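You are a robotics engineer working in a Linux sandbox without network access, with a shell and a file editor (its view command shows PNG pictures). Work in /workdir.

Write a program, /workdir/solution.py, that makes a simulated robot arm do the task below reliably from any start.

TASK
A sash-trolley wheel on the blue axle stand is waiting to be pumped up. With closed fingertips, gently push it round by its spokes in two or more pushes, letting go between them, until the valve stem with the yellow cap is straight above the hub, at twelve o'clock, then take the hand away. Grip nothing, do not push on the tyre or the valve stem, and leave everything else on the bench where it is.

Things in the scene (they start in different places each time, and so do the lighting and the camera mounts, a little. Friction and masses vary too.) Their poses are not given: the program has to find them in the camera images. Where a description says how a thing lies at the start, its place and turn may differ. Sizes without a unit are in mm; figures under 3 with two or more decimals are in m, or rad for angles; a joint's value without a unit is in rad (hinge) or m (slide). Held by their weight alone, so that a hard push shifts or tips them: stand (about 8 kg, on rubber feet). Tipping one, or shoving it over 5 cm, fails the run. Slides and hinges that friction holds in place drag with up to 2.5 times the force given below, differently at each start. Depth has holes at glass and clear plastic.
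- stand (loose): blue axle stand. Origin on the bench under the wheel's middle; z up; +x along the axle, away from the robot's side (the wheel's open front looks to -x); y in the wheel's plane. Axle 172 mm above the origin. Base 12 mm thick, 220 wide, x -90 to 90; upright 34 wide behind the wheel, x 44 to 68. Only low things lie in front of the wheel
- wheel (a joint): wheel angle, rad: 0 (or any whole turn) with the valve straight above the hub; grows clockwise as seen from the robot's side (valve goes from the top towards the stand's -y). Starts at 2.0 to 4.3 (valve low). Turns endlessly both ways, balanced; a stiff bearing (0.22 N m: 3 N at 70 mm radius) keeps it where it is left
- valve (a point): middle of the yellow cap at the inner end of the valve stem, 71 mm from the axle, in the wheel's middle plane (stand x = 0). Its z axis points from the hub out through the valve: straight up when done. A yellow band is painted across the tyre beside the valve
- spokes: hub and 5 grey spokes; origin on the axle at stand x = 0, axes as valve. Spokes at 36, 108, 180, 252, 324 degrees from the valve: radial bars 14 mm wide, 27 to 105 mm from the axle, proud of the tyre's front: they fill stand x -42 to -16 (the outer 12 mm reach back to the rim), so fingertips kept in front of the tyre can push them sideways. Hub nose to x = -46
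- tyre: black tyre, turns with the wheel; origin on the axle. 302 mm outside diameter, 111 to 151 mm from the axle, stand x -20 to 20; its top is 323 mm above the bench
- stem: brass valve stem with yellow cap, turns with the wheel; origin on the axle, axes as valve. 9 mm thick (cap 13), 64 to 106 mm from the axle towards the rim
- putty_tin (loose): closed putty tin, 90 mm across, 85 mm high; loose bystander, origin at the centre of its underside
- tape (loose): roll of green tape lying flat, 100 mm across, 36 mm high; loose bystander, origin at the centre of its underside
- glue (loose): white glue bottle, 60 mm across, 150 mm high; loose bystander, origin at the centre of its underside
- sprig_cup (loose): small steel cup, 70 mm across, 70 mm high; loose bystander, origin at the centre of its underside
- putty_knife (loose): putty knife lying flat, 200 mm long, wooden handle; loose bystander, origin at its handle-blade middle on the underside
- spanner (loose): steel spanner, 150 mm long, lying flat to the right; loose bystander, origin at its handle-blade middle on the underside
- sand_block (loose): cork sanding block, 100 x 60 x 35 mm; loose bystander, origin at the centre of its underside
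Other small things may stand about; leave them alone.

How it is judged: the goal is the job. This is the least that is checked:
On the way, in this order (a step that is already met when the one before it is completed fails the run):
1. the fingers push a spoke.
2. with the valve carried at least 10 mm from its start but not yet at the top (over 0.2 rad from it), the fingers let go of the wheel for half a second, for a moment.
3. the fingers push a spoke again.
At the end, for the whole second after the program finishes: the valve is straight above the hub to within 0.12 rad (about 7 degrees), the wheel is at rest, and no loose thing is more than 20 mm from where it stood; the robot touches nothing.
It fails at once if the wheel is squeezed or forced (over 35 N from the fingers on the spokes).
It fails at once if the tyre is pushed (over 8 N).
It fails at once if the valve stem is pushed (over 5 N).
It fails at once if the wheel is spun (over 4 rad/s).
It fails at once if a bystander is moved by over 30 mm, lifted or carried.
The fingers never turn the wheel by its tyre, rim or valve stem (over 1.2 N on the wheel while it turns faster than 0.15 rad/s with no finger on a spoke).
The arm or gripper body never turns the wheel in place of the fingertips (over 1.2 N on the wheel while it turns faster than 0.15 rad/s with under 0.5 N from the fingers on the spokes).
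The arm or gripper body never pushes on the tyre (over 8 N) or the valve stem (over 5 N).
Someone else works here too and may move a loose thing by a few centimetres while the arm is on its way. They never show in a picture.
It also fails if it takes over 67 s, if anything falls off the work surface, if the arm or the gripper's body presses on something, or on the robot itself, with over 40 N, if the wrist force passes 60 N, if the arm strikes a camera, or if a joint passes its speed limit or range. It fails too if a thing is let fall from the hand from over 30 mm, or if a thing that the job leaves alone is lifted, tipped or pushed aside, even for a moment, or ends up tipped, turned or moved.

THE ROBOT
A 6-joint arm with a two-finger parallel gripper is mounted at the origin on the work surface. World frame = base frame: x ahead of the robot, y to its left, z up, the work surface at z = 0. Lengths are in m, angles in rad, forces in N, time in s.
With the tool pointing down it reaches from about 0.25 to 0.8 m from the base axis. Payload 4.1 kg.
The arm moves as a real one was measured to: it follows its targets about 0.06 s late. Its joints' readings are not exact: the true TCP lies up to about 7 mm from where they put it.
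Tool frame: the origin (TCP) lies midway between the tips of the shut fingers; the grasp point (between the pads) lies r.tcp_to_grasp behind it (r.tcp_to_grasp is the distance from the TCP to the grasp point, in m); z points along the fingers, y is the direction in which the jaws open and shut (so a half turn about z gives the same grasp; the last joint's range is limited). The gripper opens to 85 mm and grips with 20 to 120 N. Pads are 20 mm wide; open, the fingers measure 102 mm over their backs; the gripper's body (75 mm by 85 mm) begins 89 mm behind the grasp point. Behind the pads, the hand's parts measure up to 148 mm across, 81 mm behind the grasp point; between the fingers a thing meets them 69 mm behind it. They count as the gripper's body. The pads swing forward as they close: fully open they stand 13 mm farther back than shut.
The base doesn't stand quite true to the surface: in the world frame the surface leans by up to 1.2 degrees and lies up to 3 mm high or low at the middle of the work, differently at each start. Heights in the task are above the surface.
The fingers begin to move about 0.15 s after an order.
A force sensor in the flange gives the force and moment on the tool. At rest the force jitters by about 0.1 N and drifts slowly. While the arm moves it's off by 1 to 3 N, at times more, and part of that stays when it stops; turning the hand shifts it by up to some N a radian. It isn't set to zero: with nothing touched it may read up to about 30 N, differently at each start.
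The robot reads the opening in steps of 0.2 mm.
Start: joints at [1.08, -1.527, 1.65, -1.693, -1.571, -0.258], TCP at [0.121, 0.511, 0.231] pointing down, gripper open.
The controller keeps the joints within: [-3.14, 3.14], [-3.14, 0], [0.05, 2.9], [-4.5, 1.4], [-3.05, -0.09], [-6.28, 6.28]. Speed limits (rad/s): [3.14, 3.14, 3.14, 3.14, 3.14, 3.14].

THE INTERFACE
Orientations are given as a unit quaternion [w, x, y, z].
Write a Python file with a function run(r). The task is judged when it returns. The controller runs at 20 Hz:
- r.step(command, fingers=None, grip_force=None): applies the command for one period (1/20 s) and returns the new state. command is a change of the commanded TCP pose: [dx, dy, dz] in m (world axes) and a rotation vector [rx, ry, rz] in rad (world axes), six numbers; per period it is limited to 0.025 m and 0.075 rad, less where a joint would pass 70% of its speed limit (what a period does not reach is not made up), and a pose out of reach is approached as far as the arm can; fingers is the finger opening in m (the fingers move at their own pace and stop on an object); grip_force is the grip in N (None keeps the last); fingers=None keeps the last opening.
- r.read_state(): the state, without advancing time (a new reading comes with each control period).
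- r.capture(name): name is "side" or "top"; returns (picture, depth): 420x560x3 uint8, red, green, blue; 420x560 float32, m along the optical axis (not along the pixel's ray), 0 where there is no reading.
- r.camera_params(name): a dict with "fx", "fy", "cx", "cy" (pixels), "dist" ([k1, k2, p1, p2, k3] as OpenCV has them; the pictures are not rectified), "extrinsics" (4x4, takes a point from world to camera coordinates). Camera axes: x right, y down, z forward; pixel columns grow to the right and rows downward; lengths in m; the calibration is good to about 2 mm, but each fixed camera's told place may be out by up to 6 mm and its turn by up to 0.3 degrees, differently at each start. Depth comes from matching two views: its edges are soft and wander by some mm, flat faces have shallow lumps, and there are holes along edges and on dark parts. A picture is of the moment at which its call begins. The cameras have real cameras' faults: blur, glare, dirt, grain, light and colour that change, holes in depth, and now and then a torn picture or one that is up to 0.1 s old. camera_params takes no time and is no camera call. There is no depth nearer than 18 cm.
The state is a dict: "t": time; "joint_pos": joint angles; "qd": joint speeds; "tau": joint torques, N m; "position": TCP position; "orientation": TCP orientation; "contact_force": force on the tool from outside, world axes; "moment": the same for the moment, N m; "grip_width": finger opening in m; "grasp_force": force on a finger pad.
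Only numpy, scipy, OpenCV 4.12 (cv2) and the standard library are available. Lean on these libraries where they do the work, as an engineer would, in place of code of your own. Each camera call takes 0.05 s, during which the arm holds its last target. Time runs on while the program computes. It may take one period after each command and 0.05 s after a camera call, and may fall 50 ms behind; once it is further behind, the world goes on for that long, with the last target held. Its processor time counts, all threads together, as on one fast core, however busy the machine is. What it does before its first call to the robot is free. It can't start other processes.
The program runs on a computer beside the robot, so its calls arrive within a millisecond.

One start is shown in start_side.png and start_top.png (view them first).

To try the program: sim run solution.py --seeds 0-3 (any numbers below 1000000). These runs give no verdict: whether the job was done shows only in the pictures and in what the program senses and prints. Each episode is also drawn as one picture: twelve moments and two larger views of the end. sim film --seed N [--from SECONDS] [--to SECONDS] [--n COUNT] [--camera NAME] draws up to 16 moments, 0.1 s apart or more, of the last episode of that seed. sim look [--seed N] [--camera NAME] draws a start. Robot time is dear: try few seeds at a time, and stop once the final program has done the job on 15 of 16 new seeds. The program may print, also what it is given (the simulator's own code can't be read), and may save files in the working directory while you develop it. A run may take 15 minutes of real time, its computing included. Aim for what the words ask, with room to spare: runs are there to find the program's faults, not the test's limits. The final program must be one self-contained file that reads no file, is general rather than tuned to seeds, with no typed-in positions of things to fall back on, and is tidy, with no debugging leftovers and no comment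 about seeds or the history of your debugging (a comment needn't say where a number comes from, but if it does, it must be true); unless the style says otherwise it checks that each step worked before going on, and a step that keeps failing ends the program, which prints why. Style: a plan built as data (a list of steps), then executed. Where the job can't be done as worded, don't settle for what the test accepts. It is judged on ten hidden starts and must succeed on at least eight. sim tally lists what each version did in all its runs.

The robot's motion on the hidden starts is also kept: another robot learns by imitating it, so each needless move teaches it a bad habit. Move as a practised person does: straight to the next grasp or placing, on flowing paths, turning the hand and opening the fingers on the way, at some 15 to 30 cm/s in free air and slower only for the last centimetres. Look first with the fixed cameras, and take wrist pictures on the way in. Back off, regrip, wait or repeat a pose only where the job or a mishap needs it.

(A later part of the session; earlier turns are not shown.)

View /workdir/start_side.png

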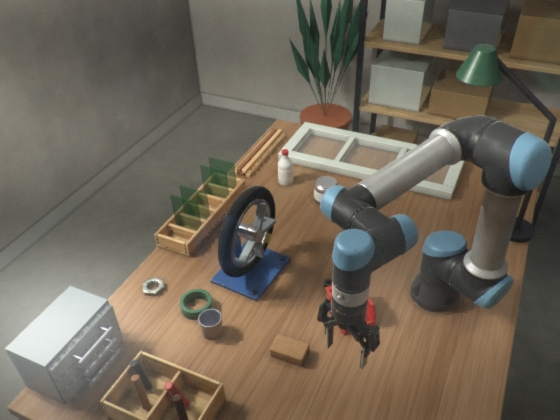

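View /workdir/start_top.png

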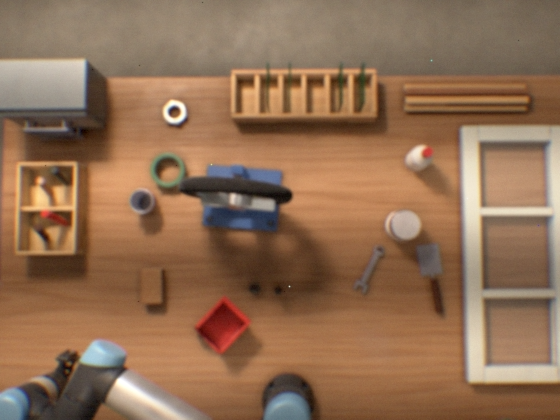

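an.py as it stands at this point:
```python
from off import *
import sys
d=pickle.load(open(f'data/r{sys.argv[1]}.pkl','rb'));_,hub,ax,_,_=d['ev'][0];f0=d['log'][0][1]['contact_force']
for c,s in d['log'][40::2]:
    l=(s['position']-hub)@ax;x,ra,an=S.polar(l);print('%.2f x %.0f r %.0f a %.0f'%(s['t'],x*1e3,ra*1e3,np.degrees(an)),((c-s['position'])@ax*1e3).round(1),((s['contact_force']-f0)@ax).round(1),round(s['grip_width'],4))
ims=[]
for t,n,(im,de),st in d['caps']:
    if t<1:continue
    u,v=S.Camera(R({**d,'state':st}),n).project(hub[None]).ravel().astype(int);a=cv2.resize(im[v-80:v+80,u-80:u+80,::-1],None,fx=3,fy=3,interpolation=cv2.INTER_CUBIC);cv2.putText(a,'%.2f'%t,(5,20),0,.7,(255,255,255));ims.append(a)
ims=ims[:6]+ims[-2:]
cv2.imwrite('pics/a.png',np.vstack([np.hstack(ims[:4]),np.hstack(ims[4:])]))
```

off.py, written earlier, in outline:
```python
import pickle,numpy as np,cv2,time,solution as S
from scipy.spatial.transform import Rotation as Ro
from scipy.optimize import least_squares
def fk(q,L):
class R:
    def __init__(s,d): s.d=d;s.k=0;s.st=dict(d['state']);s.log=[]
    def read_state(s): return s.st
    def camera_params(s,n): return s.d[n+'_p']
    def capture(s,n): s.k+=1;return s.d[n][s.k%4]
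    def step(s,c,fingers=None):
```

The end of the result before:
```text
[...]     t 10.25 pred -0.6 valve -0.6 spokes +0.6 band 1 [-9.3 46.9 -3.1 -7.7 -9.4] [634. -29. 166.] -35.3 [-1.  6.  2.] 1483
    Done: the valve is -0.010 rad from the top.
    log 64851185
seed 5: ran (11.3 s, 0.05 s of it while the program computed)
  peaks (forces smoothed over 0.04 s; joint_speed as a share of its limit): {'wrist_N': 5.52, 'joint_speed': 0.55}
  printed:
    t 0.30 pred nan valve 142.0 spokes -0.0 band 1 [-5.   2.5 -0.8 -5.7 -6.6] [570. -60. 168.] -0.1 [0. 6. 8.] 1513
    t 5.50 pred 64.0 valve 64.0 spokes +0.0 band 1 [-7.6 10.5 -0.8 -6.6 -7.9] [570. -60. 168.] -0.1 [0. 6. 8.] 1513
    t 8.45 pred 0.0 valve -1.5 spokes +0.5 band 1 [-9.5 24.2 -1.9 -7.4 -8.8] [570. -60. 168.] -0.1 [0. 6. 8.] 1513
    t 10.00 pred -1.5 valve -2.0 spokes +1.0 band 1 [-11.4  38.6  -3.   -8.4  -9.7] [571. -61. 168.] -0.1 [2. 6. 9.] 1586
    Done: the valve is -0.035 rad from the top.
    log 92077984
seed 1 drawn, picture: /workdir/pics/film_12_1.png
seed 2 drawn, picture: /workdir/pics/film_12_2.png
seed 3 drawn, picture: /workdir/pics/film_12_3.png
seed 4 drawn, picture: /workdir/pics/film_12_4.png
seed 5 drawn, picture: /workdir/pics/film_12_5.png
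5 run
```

```bash
cd /workdir; python3 an.py 3 | head -45; cp pics/a.png pics/b.png; echo; python3 an.py 2 | head -60; sim film --seed 2 --from 4.6 --to 6.1 --n 16 --camera top
```

View /workdir/pics/b.png

```text
2.41 x -146 r 204 a -62 [  3.5 -15.1   0.8] [-1.  -2.3  2.9] 0.0
2.51 x -139 r 181 a -58 [  3.8 -15.    0.6] [-2.  -2.2 -0.1] 0.0
2.61 x -132 r 160 a -53 [  4.2 -14.9   0.2] [-0.5 -1.9 -1.4] 0.0
2.71 x -124 r 140 a -46 [  4.8 -14.8  -0.2] [-0.4 -2.1 -0.7] 0.0
2.81 x -115 r 122 a -37 [  5.6 -14.4  -0.9] [-0.6 -2.3 -0.3] 0.0
2.91 x -105 r 107 a -27 [  6.6 -12.5  -2.1] [-2.1 -1.9 -2.2] 0.0
3.01 x -93 r 95 a -18 [ 6.7 -7.6 -3.1] [-1.7 -3.1  0. ] 0.0
3.51 x -86 r 90 a -14 [ 1.1  1.8 -1. ] [-1.  -2.7  0.7] 0.0
3.61 x -82 r 88 a -17 [ 3.5  4.7 -2.7] [-1.8 -2.5  0.3] 0.0
3.71 x -74 r 87 a -23 [ 6.7  3.9 -2.1] [-0.8 -0.9  0.1] 0.0
3.81 x -62 r 86 a -27 [ 6.7  0.9 -0.5] [ 0.4 -0.8  0. ] 0.0
3.91 x -50 r 86 a -28 [ 6.7 -0.1 -0. ] [-0.  -1.   0.3] 0.0
4.01 x -39 r 86 a -28 [ 6.1  1.3 -0.5] [-0.4 -3.6  0.8] 0.0
4.11 x -30 r 87 a -31 [ 2.   4.3 -1.3] [ 0.4 -3.2  0.7] 0.0
4.21 x -28 r 89 a -36 [ 0.1  2.2 -0.7] [ 0.5 -1.8  0.2] 0.0
4.31 x -28 r 90 a -38 [-0.   2.  -0.7] [-0.8 -2.7  0.1] 0.0
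4.41 x -28 r 92 a -40 [-0.  2. -1.] [-0.9 -2.1  0.2] 0.0
4.51 x -28 r 93 a -43 [-0.   1.9 -1.1] [-0.8 -2.   0.3] 0.0
4.61 x -28 r 93 a -45 [-0.   2.3 -1.5] [-0.2 -2.2  0.7] 0.0
4.71 x -28 r 95 a -48 [-0.1  3.5 -2.8] [-1.1 -5.4  3.3] -0.0
4.81 x -28 r 96 a -52 [-0.1  3.9 -3.8] [-1.8 -4.4  3.9] -0.0
4.91 x -27 r 97 a -58 [-0.1  3.5 -4.3] [-2.6 -2.7  3.6] -0.0
5.01 x -27 r 99 a -63 [-0.2  2.9 -4.7] [-2.4 -3.5  5.2] -0.0
5.11 x -27 r 100 a -68 [-0.2  2.5 -5. ] [-3.4 -3.5  5.4] 0.0
5.21 x -27 r 101 a -73 [-0.2  2.  -5.2] [-3.1 -3.2  4.9] 0.0
5.31 x -27 r 102 a -78 [-0.2  1.5 -5.4] [-0.7 -4.4  5.1] -0.0
5.41 x -27 r 102 a -83 [-0.2  1.  -5.6] [-0.9 -4.4  5.6] -0.0
5.51 x -27 r 103 a -88 [-0.2  0.5 -5.4] [-0.6 -4.6  3.9] 0.0
5.61 x -27 r 103 a -92 [-0.2  0.1 -4.3] [ 0.1 -5.3  4.7] 0.0
5.71 x -27 r 103 a -96 [-0.2 -0.  -3.2] [ 0.  -4.   6.3] 0.0
5.81 x -27 r 103 a -98 [-0.2  0.  -1.9] [-0.1 -4.5  5.1] 0.0
5.91 x -27 r 102 a -99 [-0.2  0.1 -1.2] [-1.  -3.7  4.6] 0.0
6.11 x -28 r 103 a -99 [-1.1  0.4  1.8] [-0.2 -2.   0.2] -0.0
6.21 x -32 r 103 a -96 [-3.9 -0.2  5.1] [-0.7 -2.9  0. ] -0.0
6.31 x -41 r 101 a -91 [-7.9 -2.1  6.4] [-0.3 -0.2 -0.8] 0.0
6.41 x -56 r 97 a -84 [-8.7 -2.5  7.2] [ 1.2 -1.4 -0.5] 0.0
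6.51 x -69 r 94 a -76 [-3.9 -4.9  7.3] [-2.3 -1.8  0.5] 0.0
6.61 x -73 r 89 a -66 [-0.3 -8.2  9.2] [-0.1 -1.1  0.8] 0.0
6.71 x -74 r 85 a -51 [ 0.  -7.4  8.2] [-0.6 -1.1 -0.1] 0.0
6.81 x -72 r 86 a -39 [ 3.2 -4.2  4.7] [-1.3 -2.5  0.6] 0.0
6.91 x -64 r 88 a -33 [ 6.3 -1.1  1.2] [-0.8 -3.1  0.7] 0.0
7.01 x -53 r 88 a -32 [ 6.8  0.2 -0.1] [-0.1 -2.9 -0.3] 0.0
7.11 x -41 r 88 a -32 [ 6.6  0.8 -0.4] [ 0.1 -2.5 -0.2] 0.0
7.21 x -31 r 89 a -34 [ 2.8  4.1 -1.8] [ 1.  -2.5  0.3] 0.0
7.31 x -28 r 90 a -39 [ 0.2  2.5 -1. ] [-1.2 -2.  -1.2] 0.0

2.41 x -180 r 120 a -37 [12.6 -9.4  0.3] [-2.6 -0.1  0.6] 0.0
2.51 x -157 r 111 a -30 [12.8 -9.1 -0.3] [-0.8 -1.5  1.2] 0.0
2.61 x -134 r 104 a -23 [13.2 -8.5 -1.2] [-1.9 -0.9  0.1] 0.0
2.71 x -110 r 96 a -16 [12.1 -6.5 -2.4] [-1.4 -0.9 -0.6] 0.0
2.81 x -91 r 89 a -10 [ 8.9 -3.  -3.3] [-1.9 -2.7 -1.2] 0.0
2.96 x -76 r 83 a -8 [ 5.2 -0.2 -3. ] [-1.9 -2.2  0.5] 0.0
3.06 x -66 r 79 a -9 [ 6.8  0.  -0.6] [-2.3 -2.2  0.2] 0.0
3.16 x -54 r 78 a -9 [ 6.8 -0.1  0.2] [-1.1 -1.9  1.1] 0.0
3.26 x -42 r 78 a -9 [ 6.7 -0.1  0.1] [-1.9 -2.4 -0.6] 0.0
3.36 x -30 r 78 a -8 [ 4.6 -3.1  0.2] [-0.6 -0.7  0.8] 0.0
3.46 x -25 r 78 a -3 [ 0.7 -3.4  0.2] [-0.4 -1.6  0.4] 0.0
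3.56 x -24 r 78 a 1 [-0.  -2.2  0.2] [-0.8 -1.   0.1] 0.0
3.66 x -24 r 78 a 4 [-0.  -2.2  0.1] [-1.7 -1.8 -0.2] 0.0
3.76 x -24 r 78 a 7 [-0.  -2.3 -0.3] [-2.1  1.5  1. ] -0.0
3.86 x -24 r 78 a 9 [-0.  -2.9 -0.4] [-0.8  2.3  0.5] -0.0
3.96 x -24 r 78 a 13 [ 0.  -4.  -0.6] [-0.7  4.6 -1.5] -0.0
4.06 x -24 r 78 a 17 [ 0.  -5.1 -1.2] [ 0.4  4.8 -2.2] -0.0
4.16 x -24 r 78 a 24 [ 0.  -5.4 -2. ] [-2.8  4.2 -0.2] -0.0
4.26 x -24 r 78 a 30 [-0.  -5.  -2.6] [0.5 4.  0.1] -0.0
4.36 x -24 r 77 a 37 [-0.1 -4.6 -3.2] [-1.8  3.7  0.6] -0.0
4.46 x -24 r 77 a 43 [-0.1 -4.2 -3.8] [-1.6  4.8  1.8] -0.0
4.56 x -24 r 77 a 50 [-0.1 -3.7 -4.3] [-0.4  4.5  1.9] -0.0
4.66 x -24 r 77 a 57 [-0.2 -3.3 -4.7] [-1.4  3.8  3.4] -0.0
4.76 x -24 r 77 a 63 [-0.2 -2.9 -5. ] [-1.2  4.   3.2] 0.0
4.86 x -24 r 77 a 70 [-0.2 -2.3 -5.4] [-0.5  3.2  3.3] 0.0
4.96 x -24 r 78 a 76 [-0.3 -1.7 -5.6] [-2.3  2.6  3.8] 0.0
5.06 x -24 r 78 a 83 [-0.5 -1.  -6.4] [-6.   3.1 13.2] 0.0
5.16 x -24 r 78 a 89 [-0.3 -0.3 -5.1] [-1.3  0.5  4.9] 0.0
5.26 x -24 r 78 a 95 [-0.3  0.  -3.9] [-0.8  0.7  5.3] 0.0
5.36 x -24 r 78 a 98 [-0.3  0.1 -2.8] [-1.7  0.9  5.2] 0.0
5.46 x -24 r 78 a 101 [-0.3 -0.  -1.5] [-1.3  0.1  4.6] -0.0
5.66 x -24 r 78 a 102 [-0.8 -0.3  0.3] [-0.5 -0.6  3.5] -0.0
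5.76 x -26 r 78 a 100 [-2.1 -0.4  3.6] [-0.2 -2.1  0.1] -0.0
5.86 x -32 r 77 a 95 [-6.2  1.4  5.1] [-0.3 -3.8  0. ] -0.0
5.96 x -44 r 74 a 88 [-8.8  2.3  6.3] [-2.3 -1.3 -0.7] -0.0
6.06 x -60 r 72 a 79 [-9.8  1.8  4.8] [-1.3 -2.   2.2] -0.0
6.16 x -78 r 71 a 73 [-9.   0.3  0.6] [-1.5 -0.7  1.2] -0.0
6.26 x -91 r 71 a 73 [-5.2 -0.1 -0.3] [-1.5 -3.3  0.3] -0.0
6.36 x -98 r 71 a 73 [-1.7 -0.1 -0.2] [-2.3 -1.5 -0.4] -0.0
6.81 x -99 r 70 a 72 [1.3 1.1 1.5] [-0.5 -1.7  0.6] -0.0
6.91 x -96 r 69 a 68 [3.6 3.2 4.3] [-2.8 -2.  -0.1] -0.0
7.01 x -88 r 67 a 59 [5.8 5.2 6.9] [-1.1 -2.3 -0.2] -0.0
7.11 x -77 r 67 a 45 [7.7 7.  9.2] [-0.8 -1.3  0.8] -0.0
7.26 x -63 r 72 a 30 [7.3 5.  6.8] [-2.  -2.2  0.5] -0.0
7.36 x -50 r 78 a 21 [6.8 1.7 2.1] [-1.4 -0.1  1.8] -0.0
7.46 x -38 r 80 a 19 [6.6 0.1 0.2] [-1.4 -1.7  0.3] -0.0
7.56 x -27 r 80 a 19 [ 6.6 -0.2 -0.1] [-1.  -1.6  0.9] -0.0
7.66 x -15 r 80 a 19 [ 5.4 -2.1 -0.9] [ 0.5 -1.2  0.4] -0.0
7.76 x -8 r 80 a 24 [ 1.2 -4.1 -1.8] [-2.  -1.6 -0. ] -0.0
7.86 x -7 r 80 a 28 [-0.  -2.1 -0.7] [-2.1 -2.4  0.4] -0.0
7.96 x -7 r 81 a 31 [-0.1 -2.  -0.8] [-1.8 -1.8  1. ] -0.0
8.06 x -7 r 81 a 34 [-0.  -1.9 -1.2] [-1.4 -0.7  1.4] -0.0
8.16 x -7 r 81 a 36 [-0.2 -2.2 -1.6] [-2.5  3.6  4.1] -0.0
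8.26 x -7 r 81 a 39 [-0.1 -2.7 -2.1] [-1.7  3.4  1.4] -0.0
8.36 x -7 r 81 a 43 [-0.2 -3.6 -3. ] [-1.6  4.2  1.4] -0.0
8.46 x -7 r 81 a 48 [-0.2 -4.  -3.9] [1.2 4.2 1.3] -0.0
8.56 x -7 r 81 a 54 [-0.2 -3.6 -4.5] [-0.7  3.8  1.2] -0.0
8.66 x -7 r 82 a 61 [-0.2 -3.2 -4.7] [-0.4  4.3  2.3] -0.0
8.76 x -7 r 82 a 67 [-0.2 -2.7 -5.1] [-0.8  3.4  2.8] 0.0
8.86 x -7 r 82 a 73 [-0.3 -2.1 -5.4] [-1.7  3.   4.3] 0.0
picture: /workdir/pics/part_0_2.png
```

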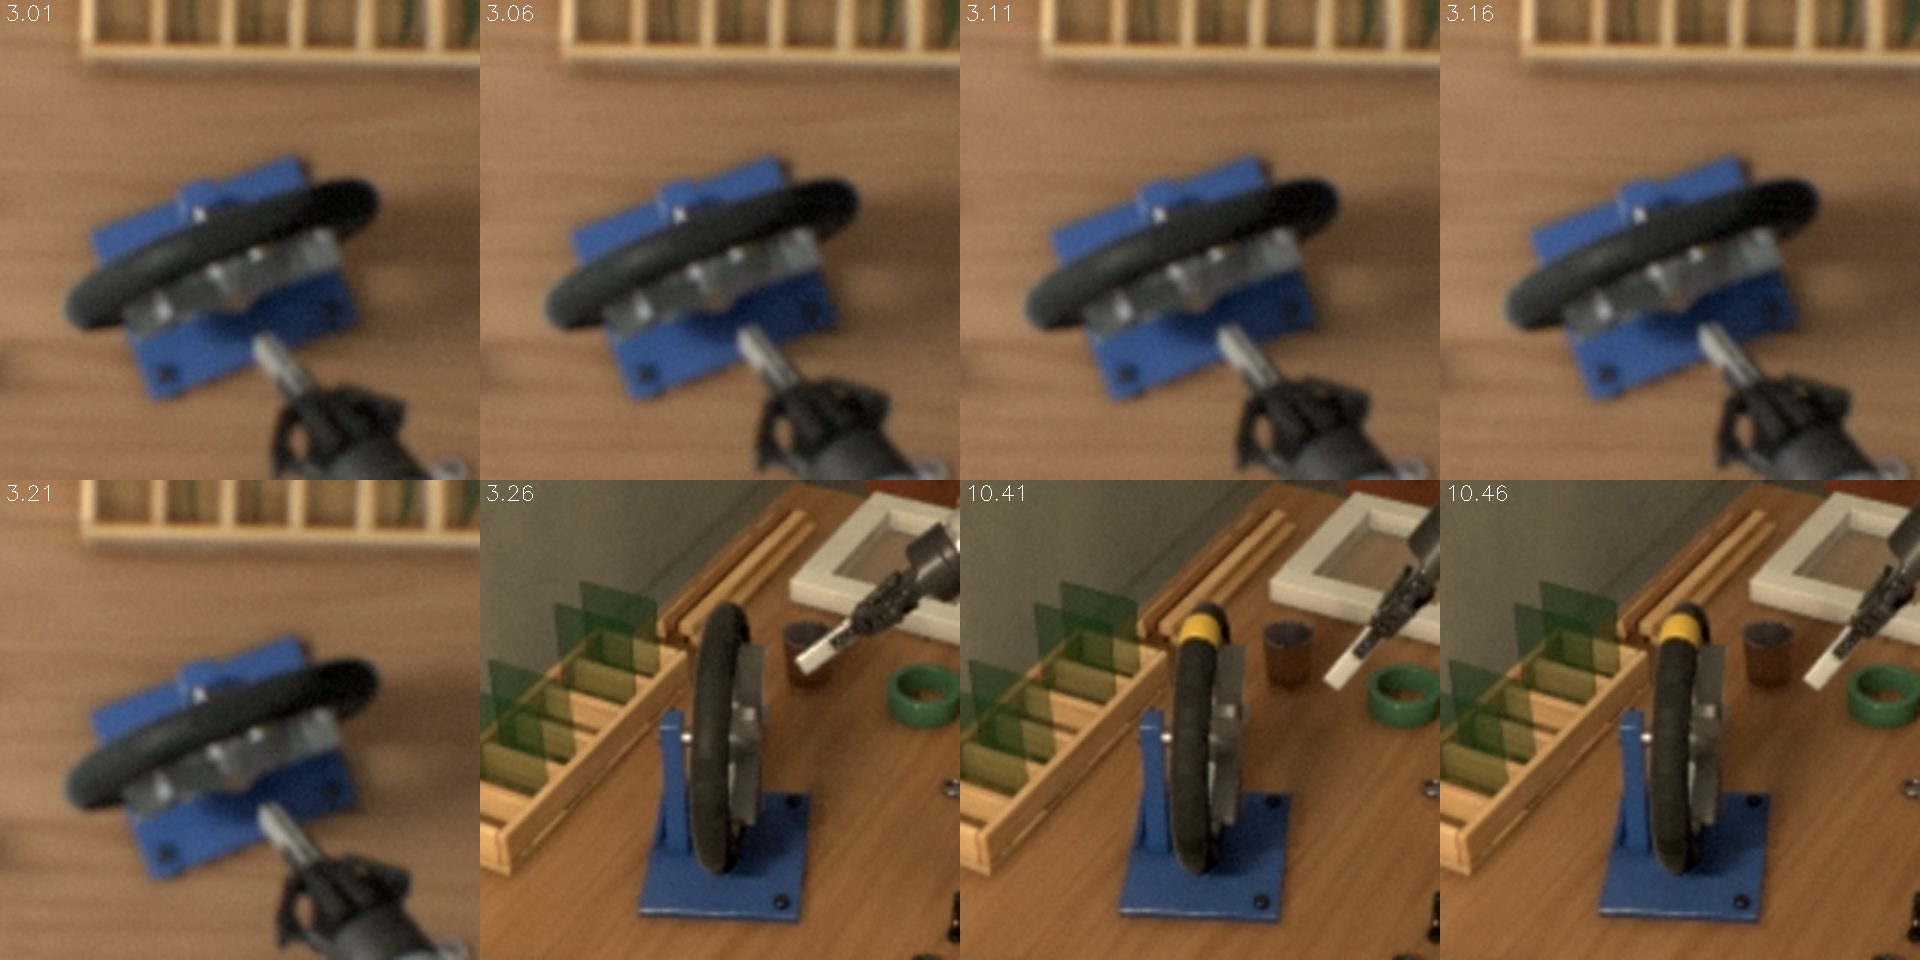

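View /workdir/pics/part_0_2.png

View /workdir/pics/a.png

```bash
cd /workdir; cat > fo.py <<'E'
from off import *
import sys
for k in sys.argv[1:]:
  d=pickle.load(open(f'data/r{k}.pkl','rb'));z=d['log'][0][1]['contact_force'].copy();o=[]
  for c,s in d['log']:
    _,hub,ax,_,_=[e for e in d['ev'] if e[0]<=s['t']][-1];sn=-np.sign(d['ev'][0][3])
    x,ra,an=S.polar((c-hub)@ax);f=s['contact_force']-z
    if x<-.057: z+=.15*f
    else: o.append('%s%.0f/%.0f'%('[%.1f]'%s['t'] if len(o)%10==0 else '',-(f@ax)@S.radial(an+sn*1.8),np.linalg.norm(f)))
  print(k,' '.join(o))
E
python3 fo.py 1 2 3 4 5
```

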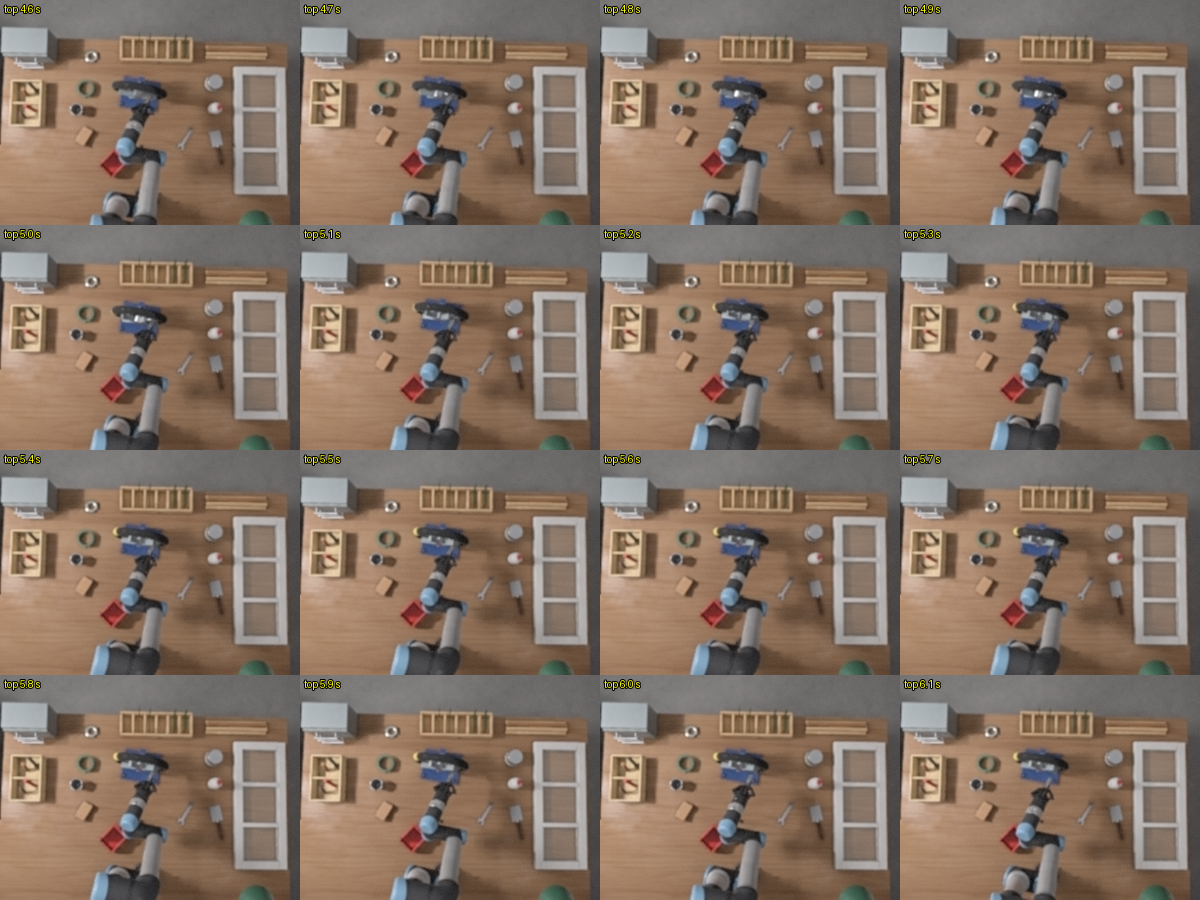

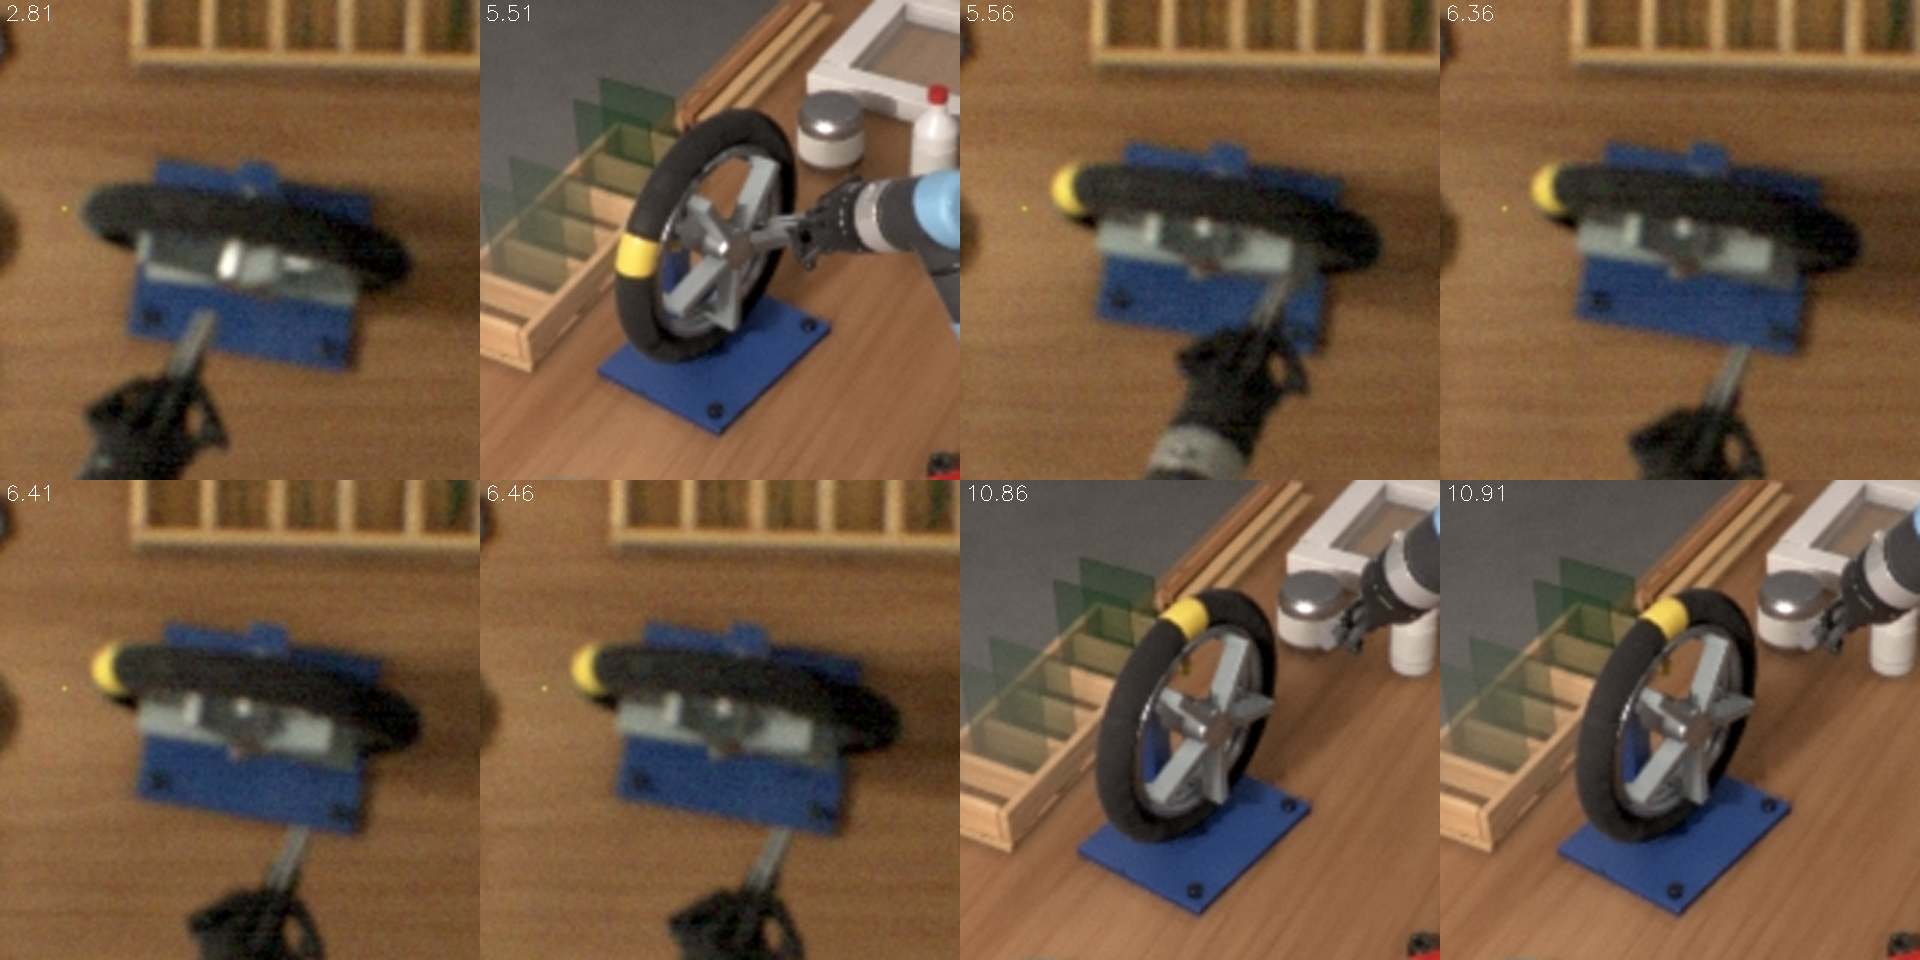

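```text
1 [3.0]0/2 -0/2 -1/2 0/1 1/1 1/2 1/3 -0/1 -1/2 -0/0 [3.5]1/1 0/2 1/2 0/2 7/8 4/6 4/6 5/7 5/8 5/7 [4.0]4/8 4/8 5/7 4/6 4/6 3/5 3/5 4/6 4/6 5/6 [4.5]4/5 4/6 4/7 4/6 4/5 3/5 5/7 4/7 4/6 4/6 [5.0]3/5 4/6 3/6 3/5 3/5 3/5 2/4 3/5 3/4 3/4 [5.5]4/5 1/3 -2/2 -2/2 -2/2 -1/2 -2/2 -2/2 -0/1 -1/1 [6.5]1/2 -1/1 -1/1 -1/2 0/2 -1/2 -1/2 -1/2 0/0 -0/1 [7.0]2/2 6/7 4/5 3/5 3/5 3/5 4/6 4/6 5/7 5/6 [7.5]3/5 3/5 4/5 4/5 5/6 5/6 4/6 4/6 5/7 4/6 [8.1]2/5 4/5 4/5 2/4 3/5 4/5 3/4 4/5 2/3 -1/1 [8.7]-1/2 -1/2 -0/2 -1/3 -0/2
2 [3.1]1/1 -0/1 -1/1 -1/1 -1/2 1/2 1/2 0/2 -0/2 1/1 [3.6]0/1 -0/0 0/1 3/3 7/7 4/4 6/6 5/7 5/7 4/7 [4.1]5/6 4/6 5/7 4/6 4/6 4/5 4/6 5/7 5/7 4/7 [4.6]4/5 5/6 5/6 4/7 4/7 4/6 4/6 4/6 3/5 12/15 [5.1]2/4 4/5 4/6 4/6 3/5 4/6 4/6 4/5 5/6 3/4 [5.7]1/2 0/2 -1/2 1/3 1/3 -1/1 -0/1 -0/0 -1/1 0/1 [7.6]0/2 0/2 0/1 -0/1 -1/1 -1/1 -1/1 0/1 1/1 1/1 [8.1]1/2 6/6 3/4 4/5 4/6 4/6 4/7 3/7 3/5 3/6 [8.6]3/5 3/6 2/5 3/6 4/6 4/6 4/6 3/5 4/6 4/5 [9.1]3/4 3/3 2/3 2/4 3/4 4/5 3/3 0/1 -1/2 -1/3 [9.7]-0/4 -1/2 -2/2
3 [3.8]-1/2 -2/2 -1/2 0/1 2/2 3/3 1/2 -0/2 -0/2 0/1 [4.3]1/1 1/1 0/0 1/1 0/0 -0/0 1/1 8/8 5/5 4/4 [4.8]5/5 4/4 3/4 4/5 5/6 6/6 6/6 5/5 5/5 5/6 [5.3]5/6 5/6 5/6 5/6 3/5 3/6 3/6 4/6 5/7 4/6 [5.8]4/6 3/5 3/5 3/4 0/1 -1/1 -0/1 0/3 -1/2 -1/3 [6.9]1/2 0/0 1/1 1/1 1/1 1/2 1/2 0/1 -1/1 -0/1 [7.4]-0/1 0/1 0/1 1/1 1/1 2/2 7/7 4/5 6/7 6/6 [7.9]6/6 6/6 6/6 5/6 7/7 5/6 4/6 5/6 6/6 5/6 [8.4]5/6 5/6 4/6 3/5 3/5 4/5 3/5 3/5 3/6 2/5 [8.9]3/5 2/3 -1/1 -1/1 -0/1 -0/1 0/1 0/0
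4 [3.5]-0/0 -2/2 -1/2 1/1 0/1 1/2 1/1 -0/2 1/1 1/1 [4.0]-0/1 0/1 1/1 3/3 7/8 3/5 3/5 5/7 5/8 4/6 [4.5]3/6 4/6 3/5 4/6 5/6 5/6 5/6 4/5 4/6 4/5 [5.0]3/5 3/5 4/5 4/6 4/5 4/5 3/6 4/5 2/4 3/4 [5.5]3/4 3/3 3/3 4/5 3/3 3/4 2/3 -1/1 -1/2 -1/1 [6.2]-2/3 0/2 -0/1 -0/1 0/0 -1/1 -0/2 0/1 1/1 1/2 [7.2]1/2 -0/1 -0/1 -0/2 -0/1 0/0 0/1 0/1 1/1 1/1 [7.7]7/9 4/5 4/5 4/6 5/6 4/5 3/4 4/5 4/6 3/6 [8.2]5/7 4/5 5/6 4/4 3/4 2/4 3/4 3/4 2/3 2/3 [8.7]3/4 2/3 -1/1 -0/2 -0/2 -1/3 0/1 1/2
5 [3.2]-1/2 0/2 -1/1 -0/1 0/2 0/2 1/2 -1/1 -2/2 -1/1 [3.8]-0/1 0/1 0/1 -1/1 5/6 2/3 4/5 3/5 3/6 4/6 [4.2]3/4 4/5 3/4 3/5 3/3 3/4 3/6 3/5 2/4 3/5 [4.8]3/4 2/4 3/4 3/3 3/4 3/4 3/3 3/3 4/4 3/4 [5.2]3/4 1/2 2/3 2/2 0/2 -2/2 -2/2 -1/2 -0/3 -0/1 [5.8]1/2 -0/0 0/1 0/2 -0/1 -1/2 1/3 1/2 1/2 -0/1 [6.8]-2/2 -1/1 -1/2 -1/1 0/1 6/6 3/4 3/4 5/6 4/6 [7.3]4/5 5/7 4/6 3/5 3/5 3/5 3/5 3/6 3/4 4/5 [7.8]3/6 4/5 3/4 2/4 3/4 3/3 3/4 2/3 3/3 3/3 [8.3]3/4 2/3 -0/2 0/2 -1/3 -1/4 -0/3 -0/3
```

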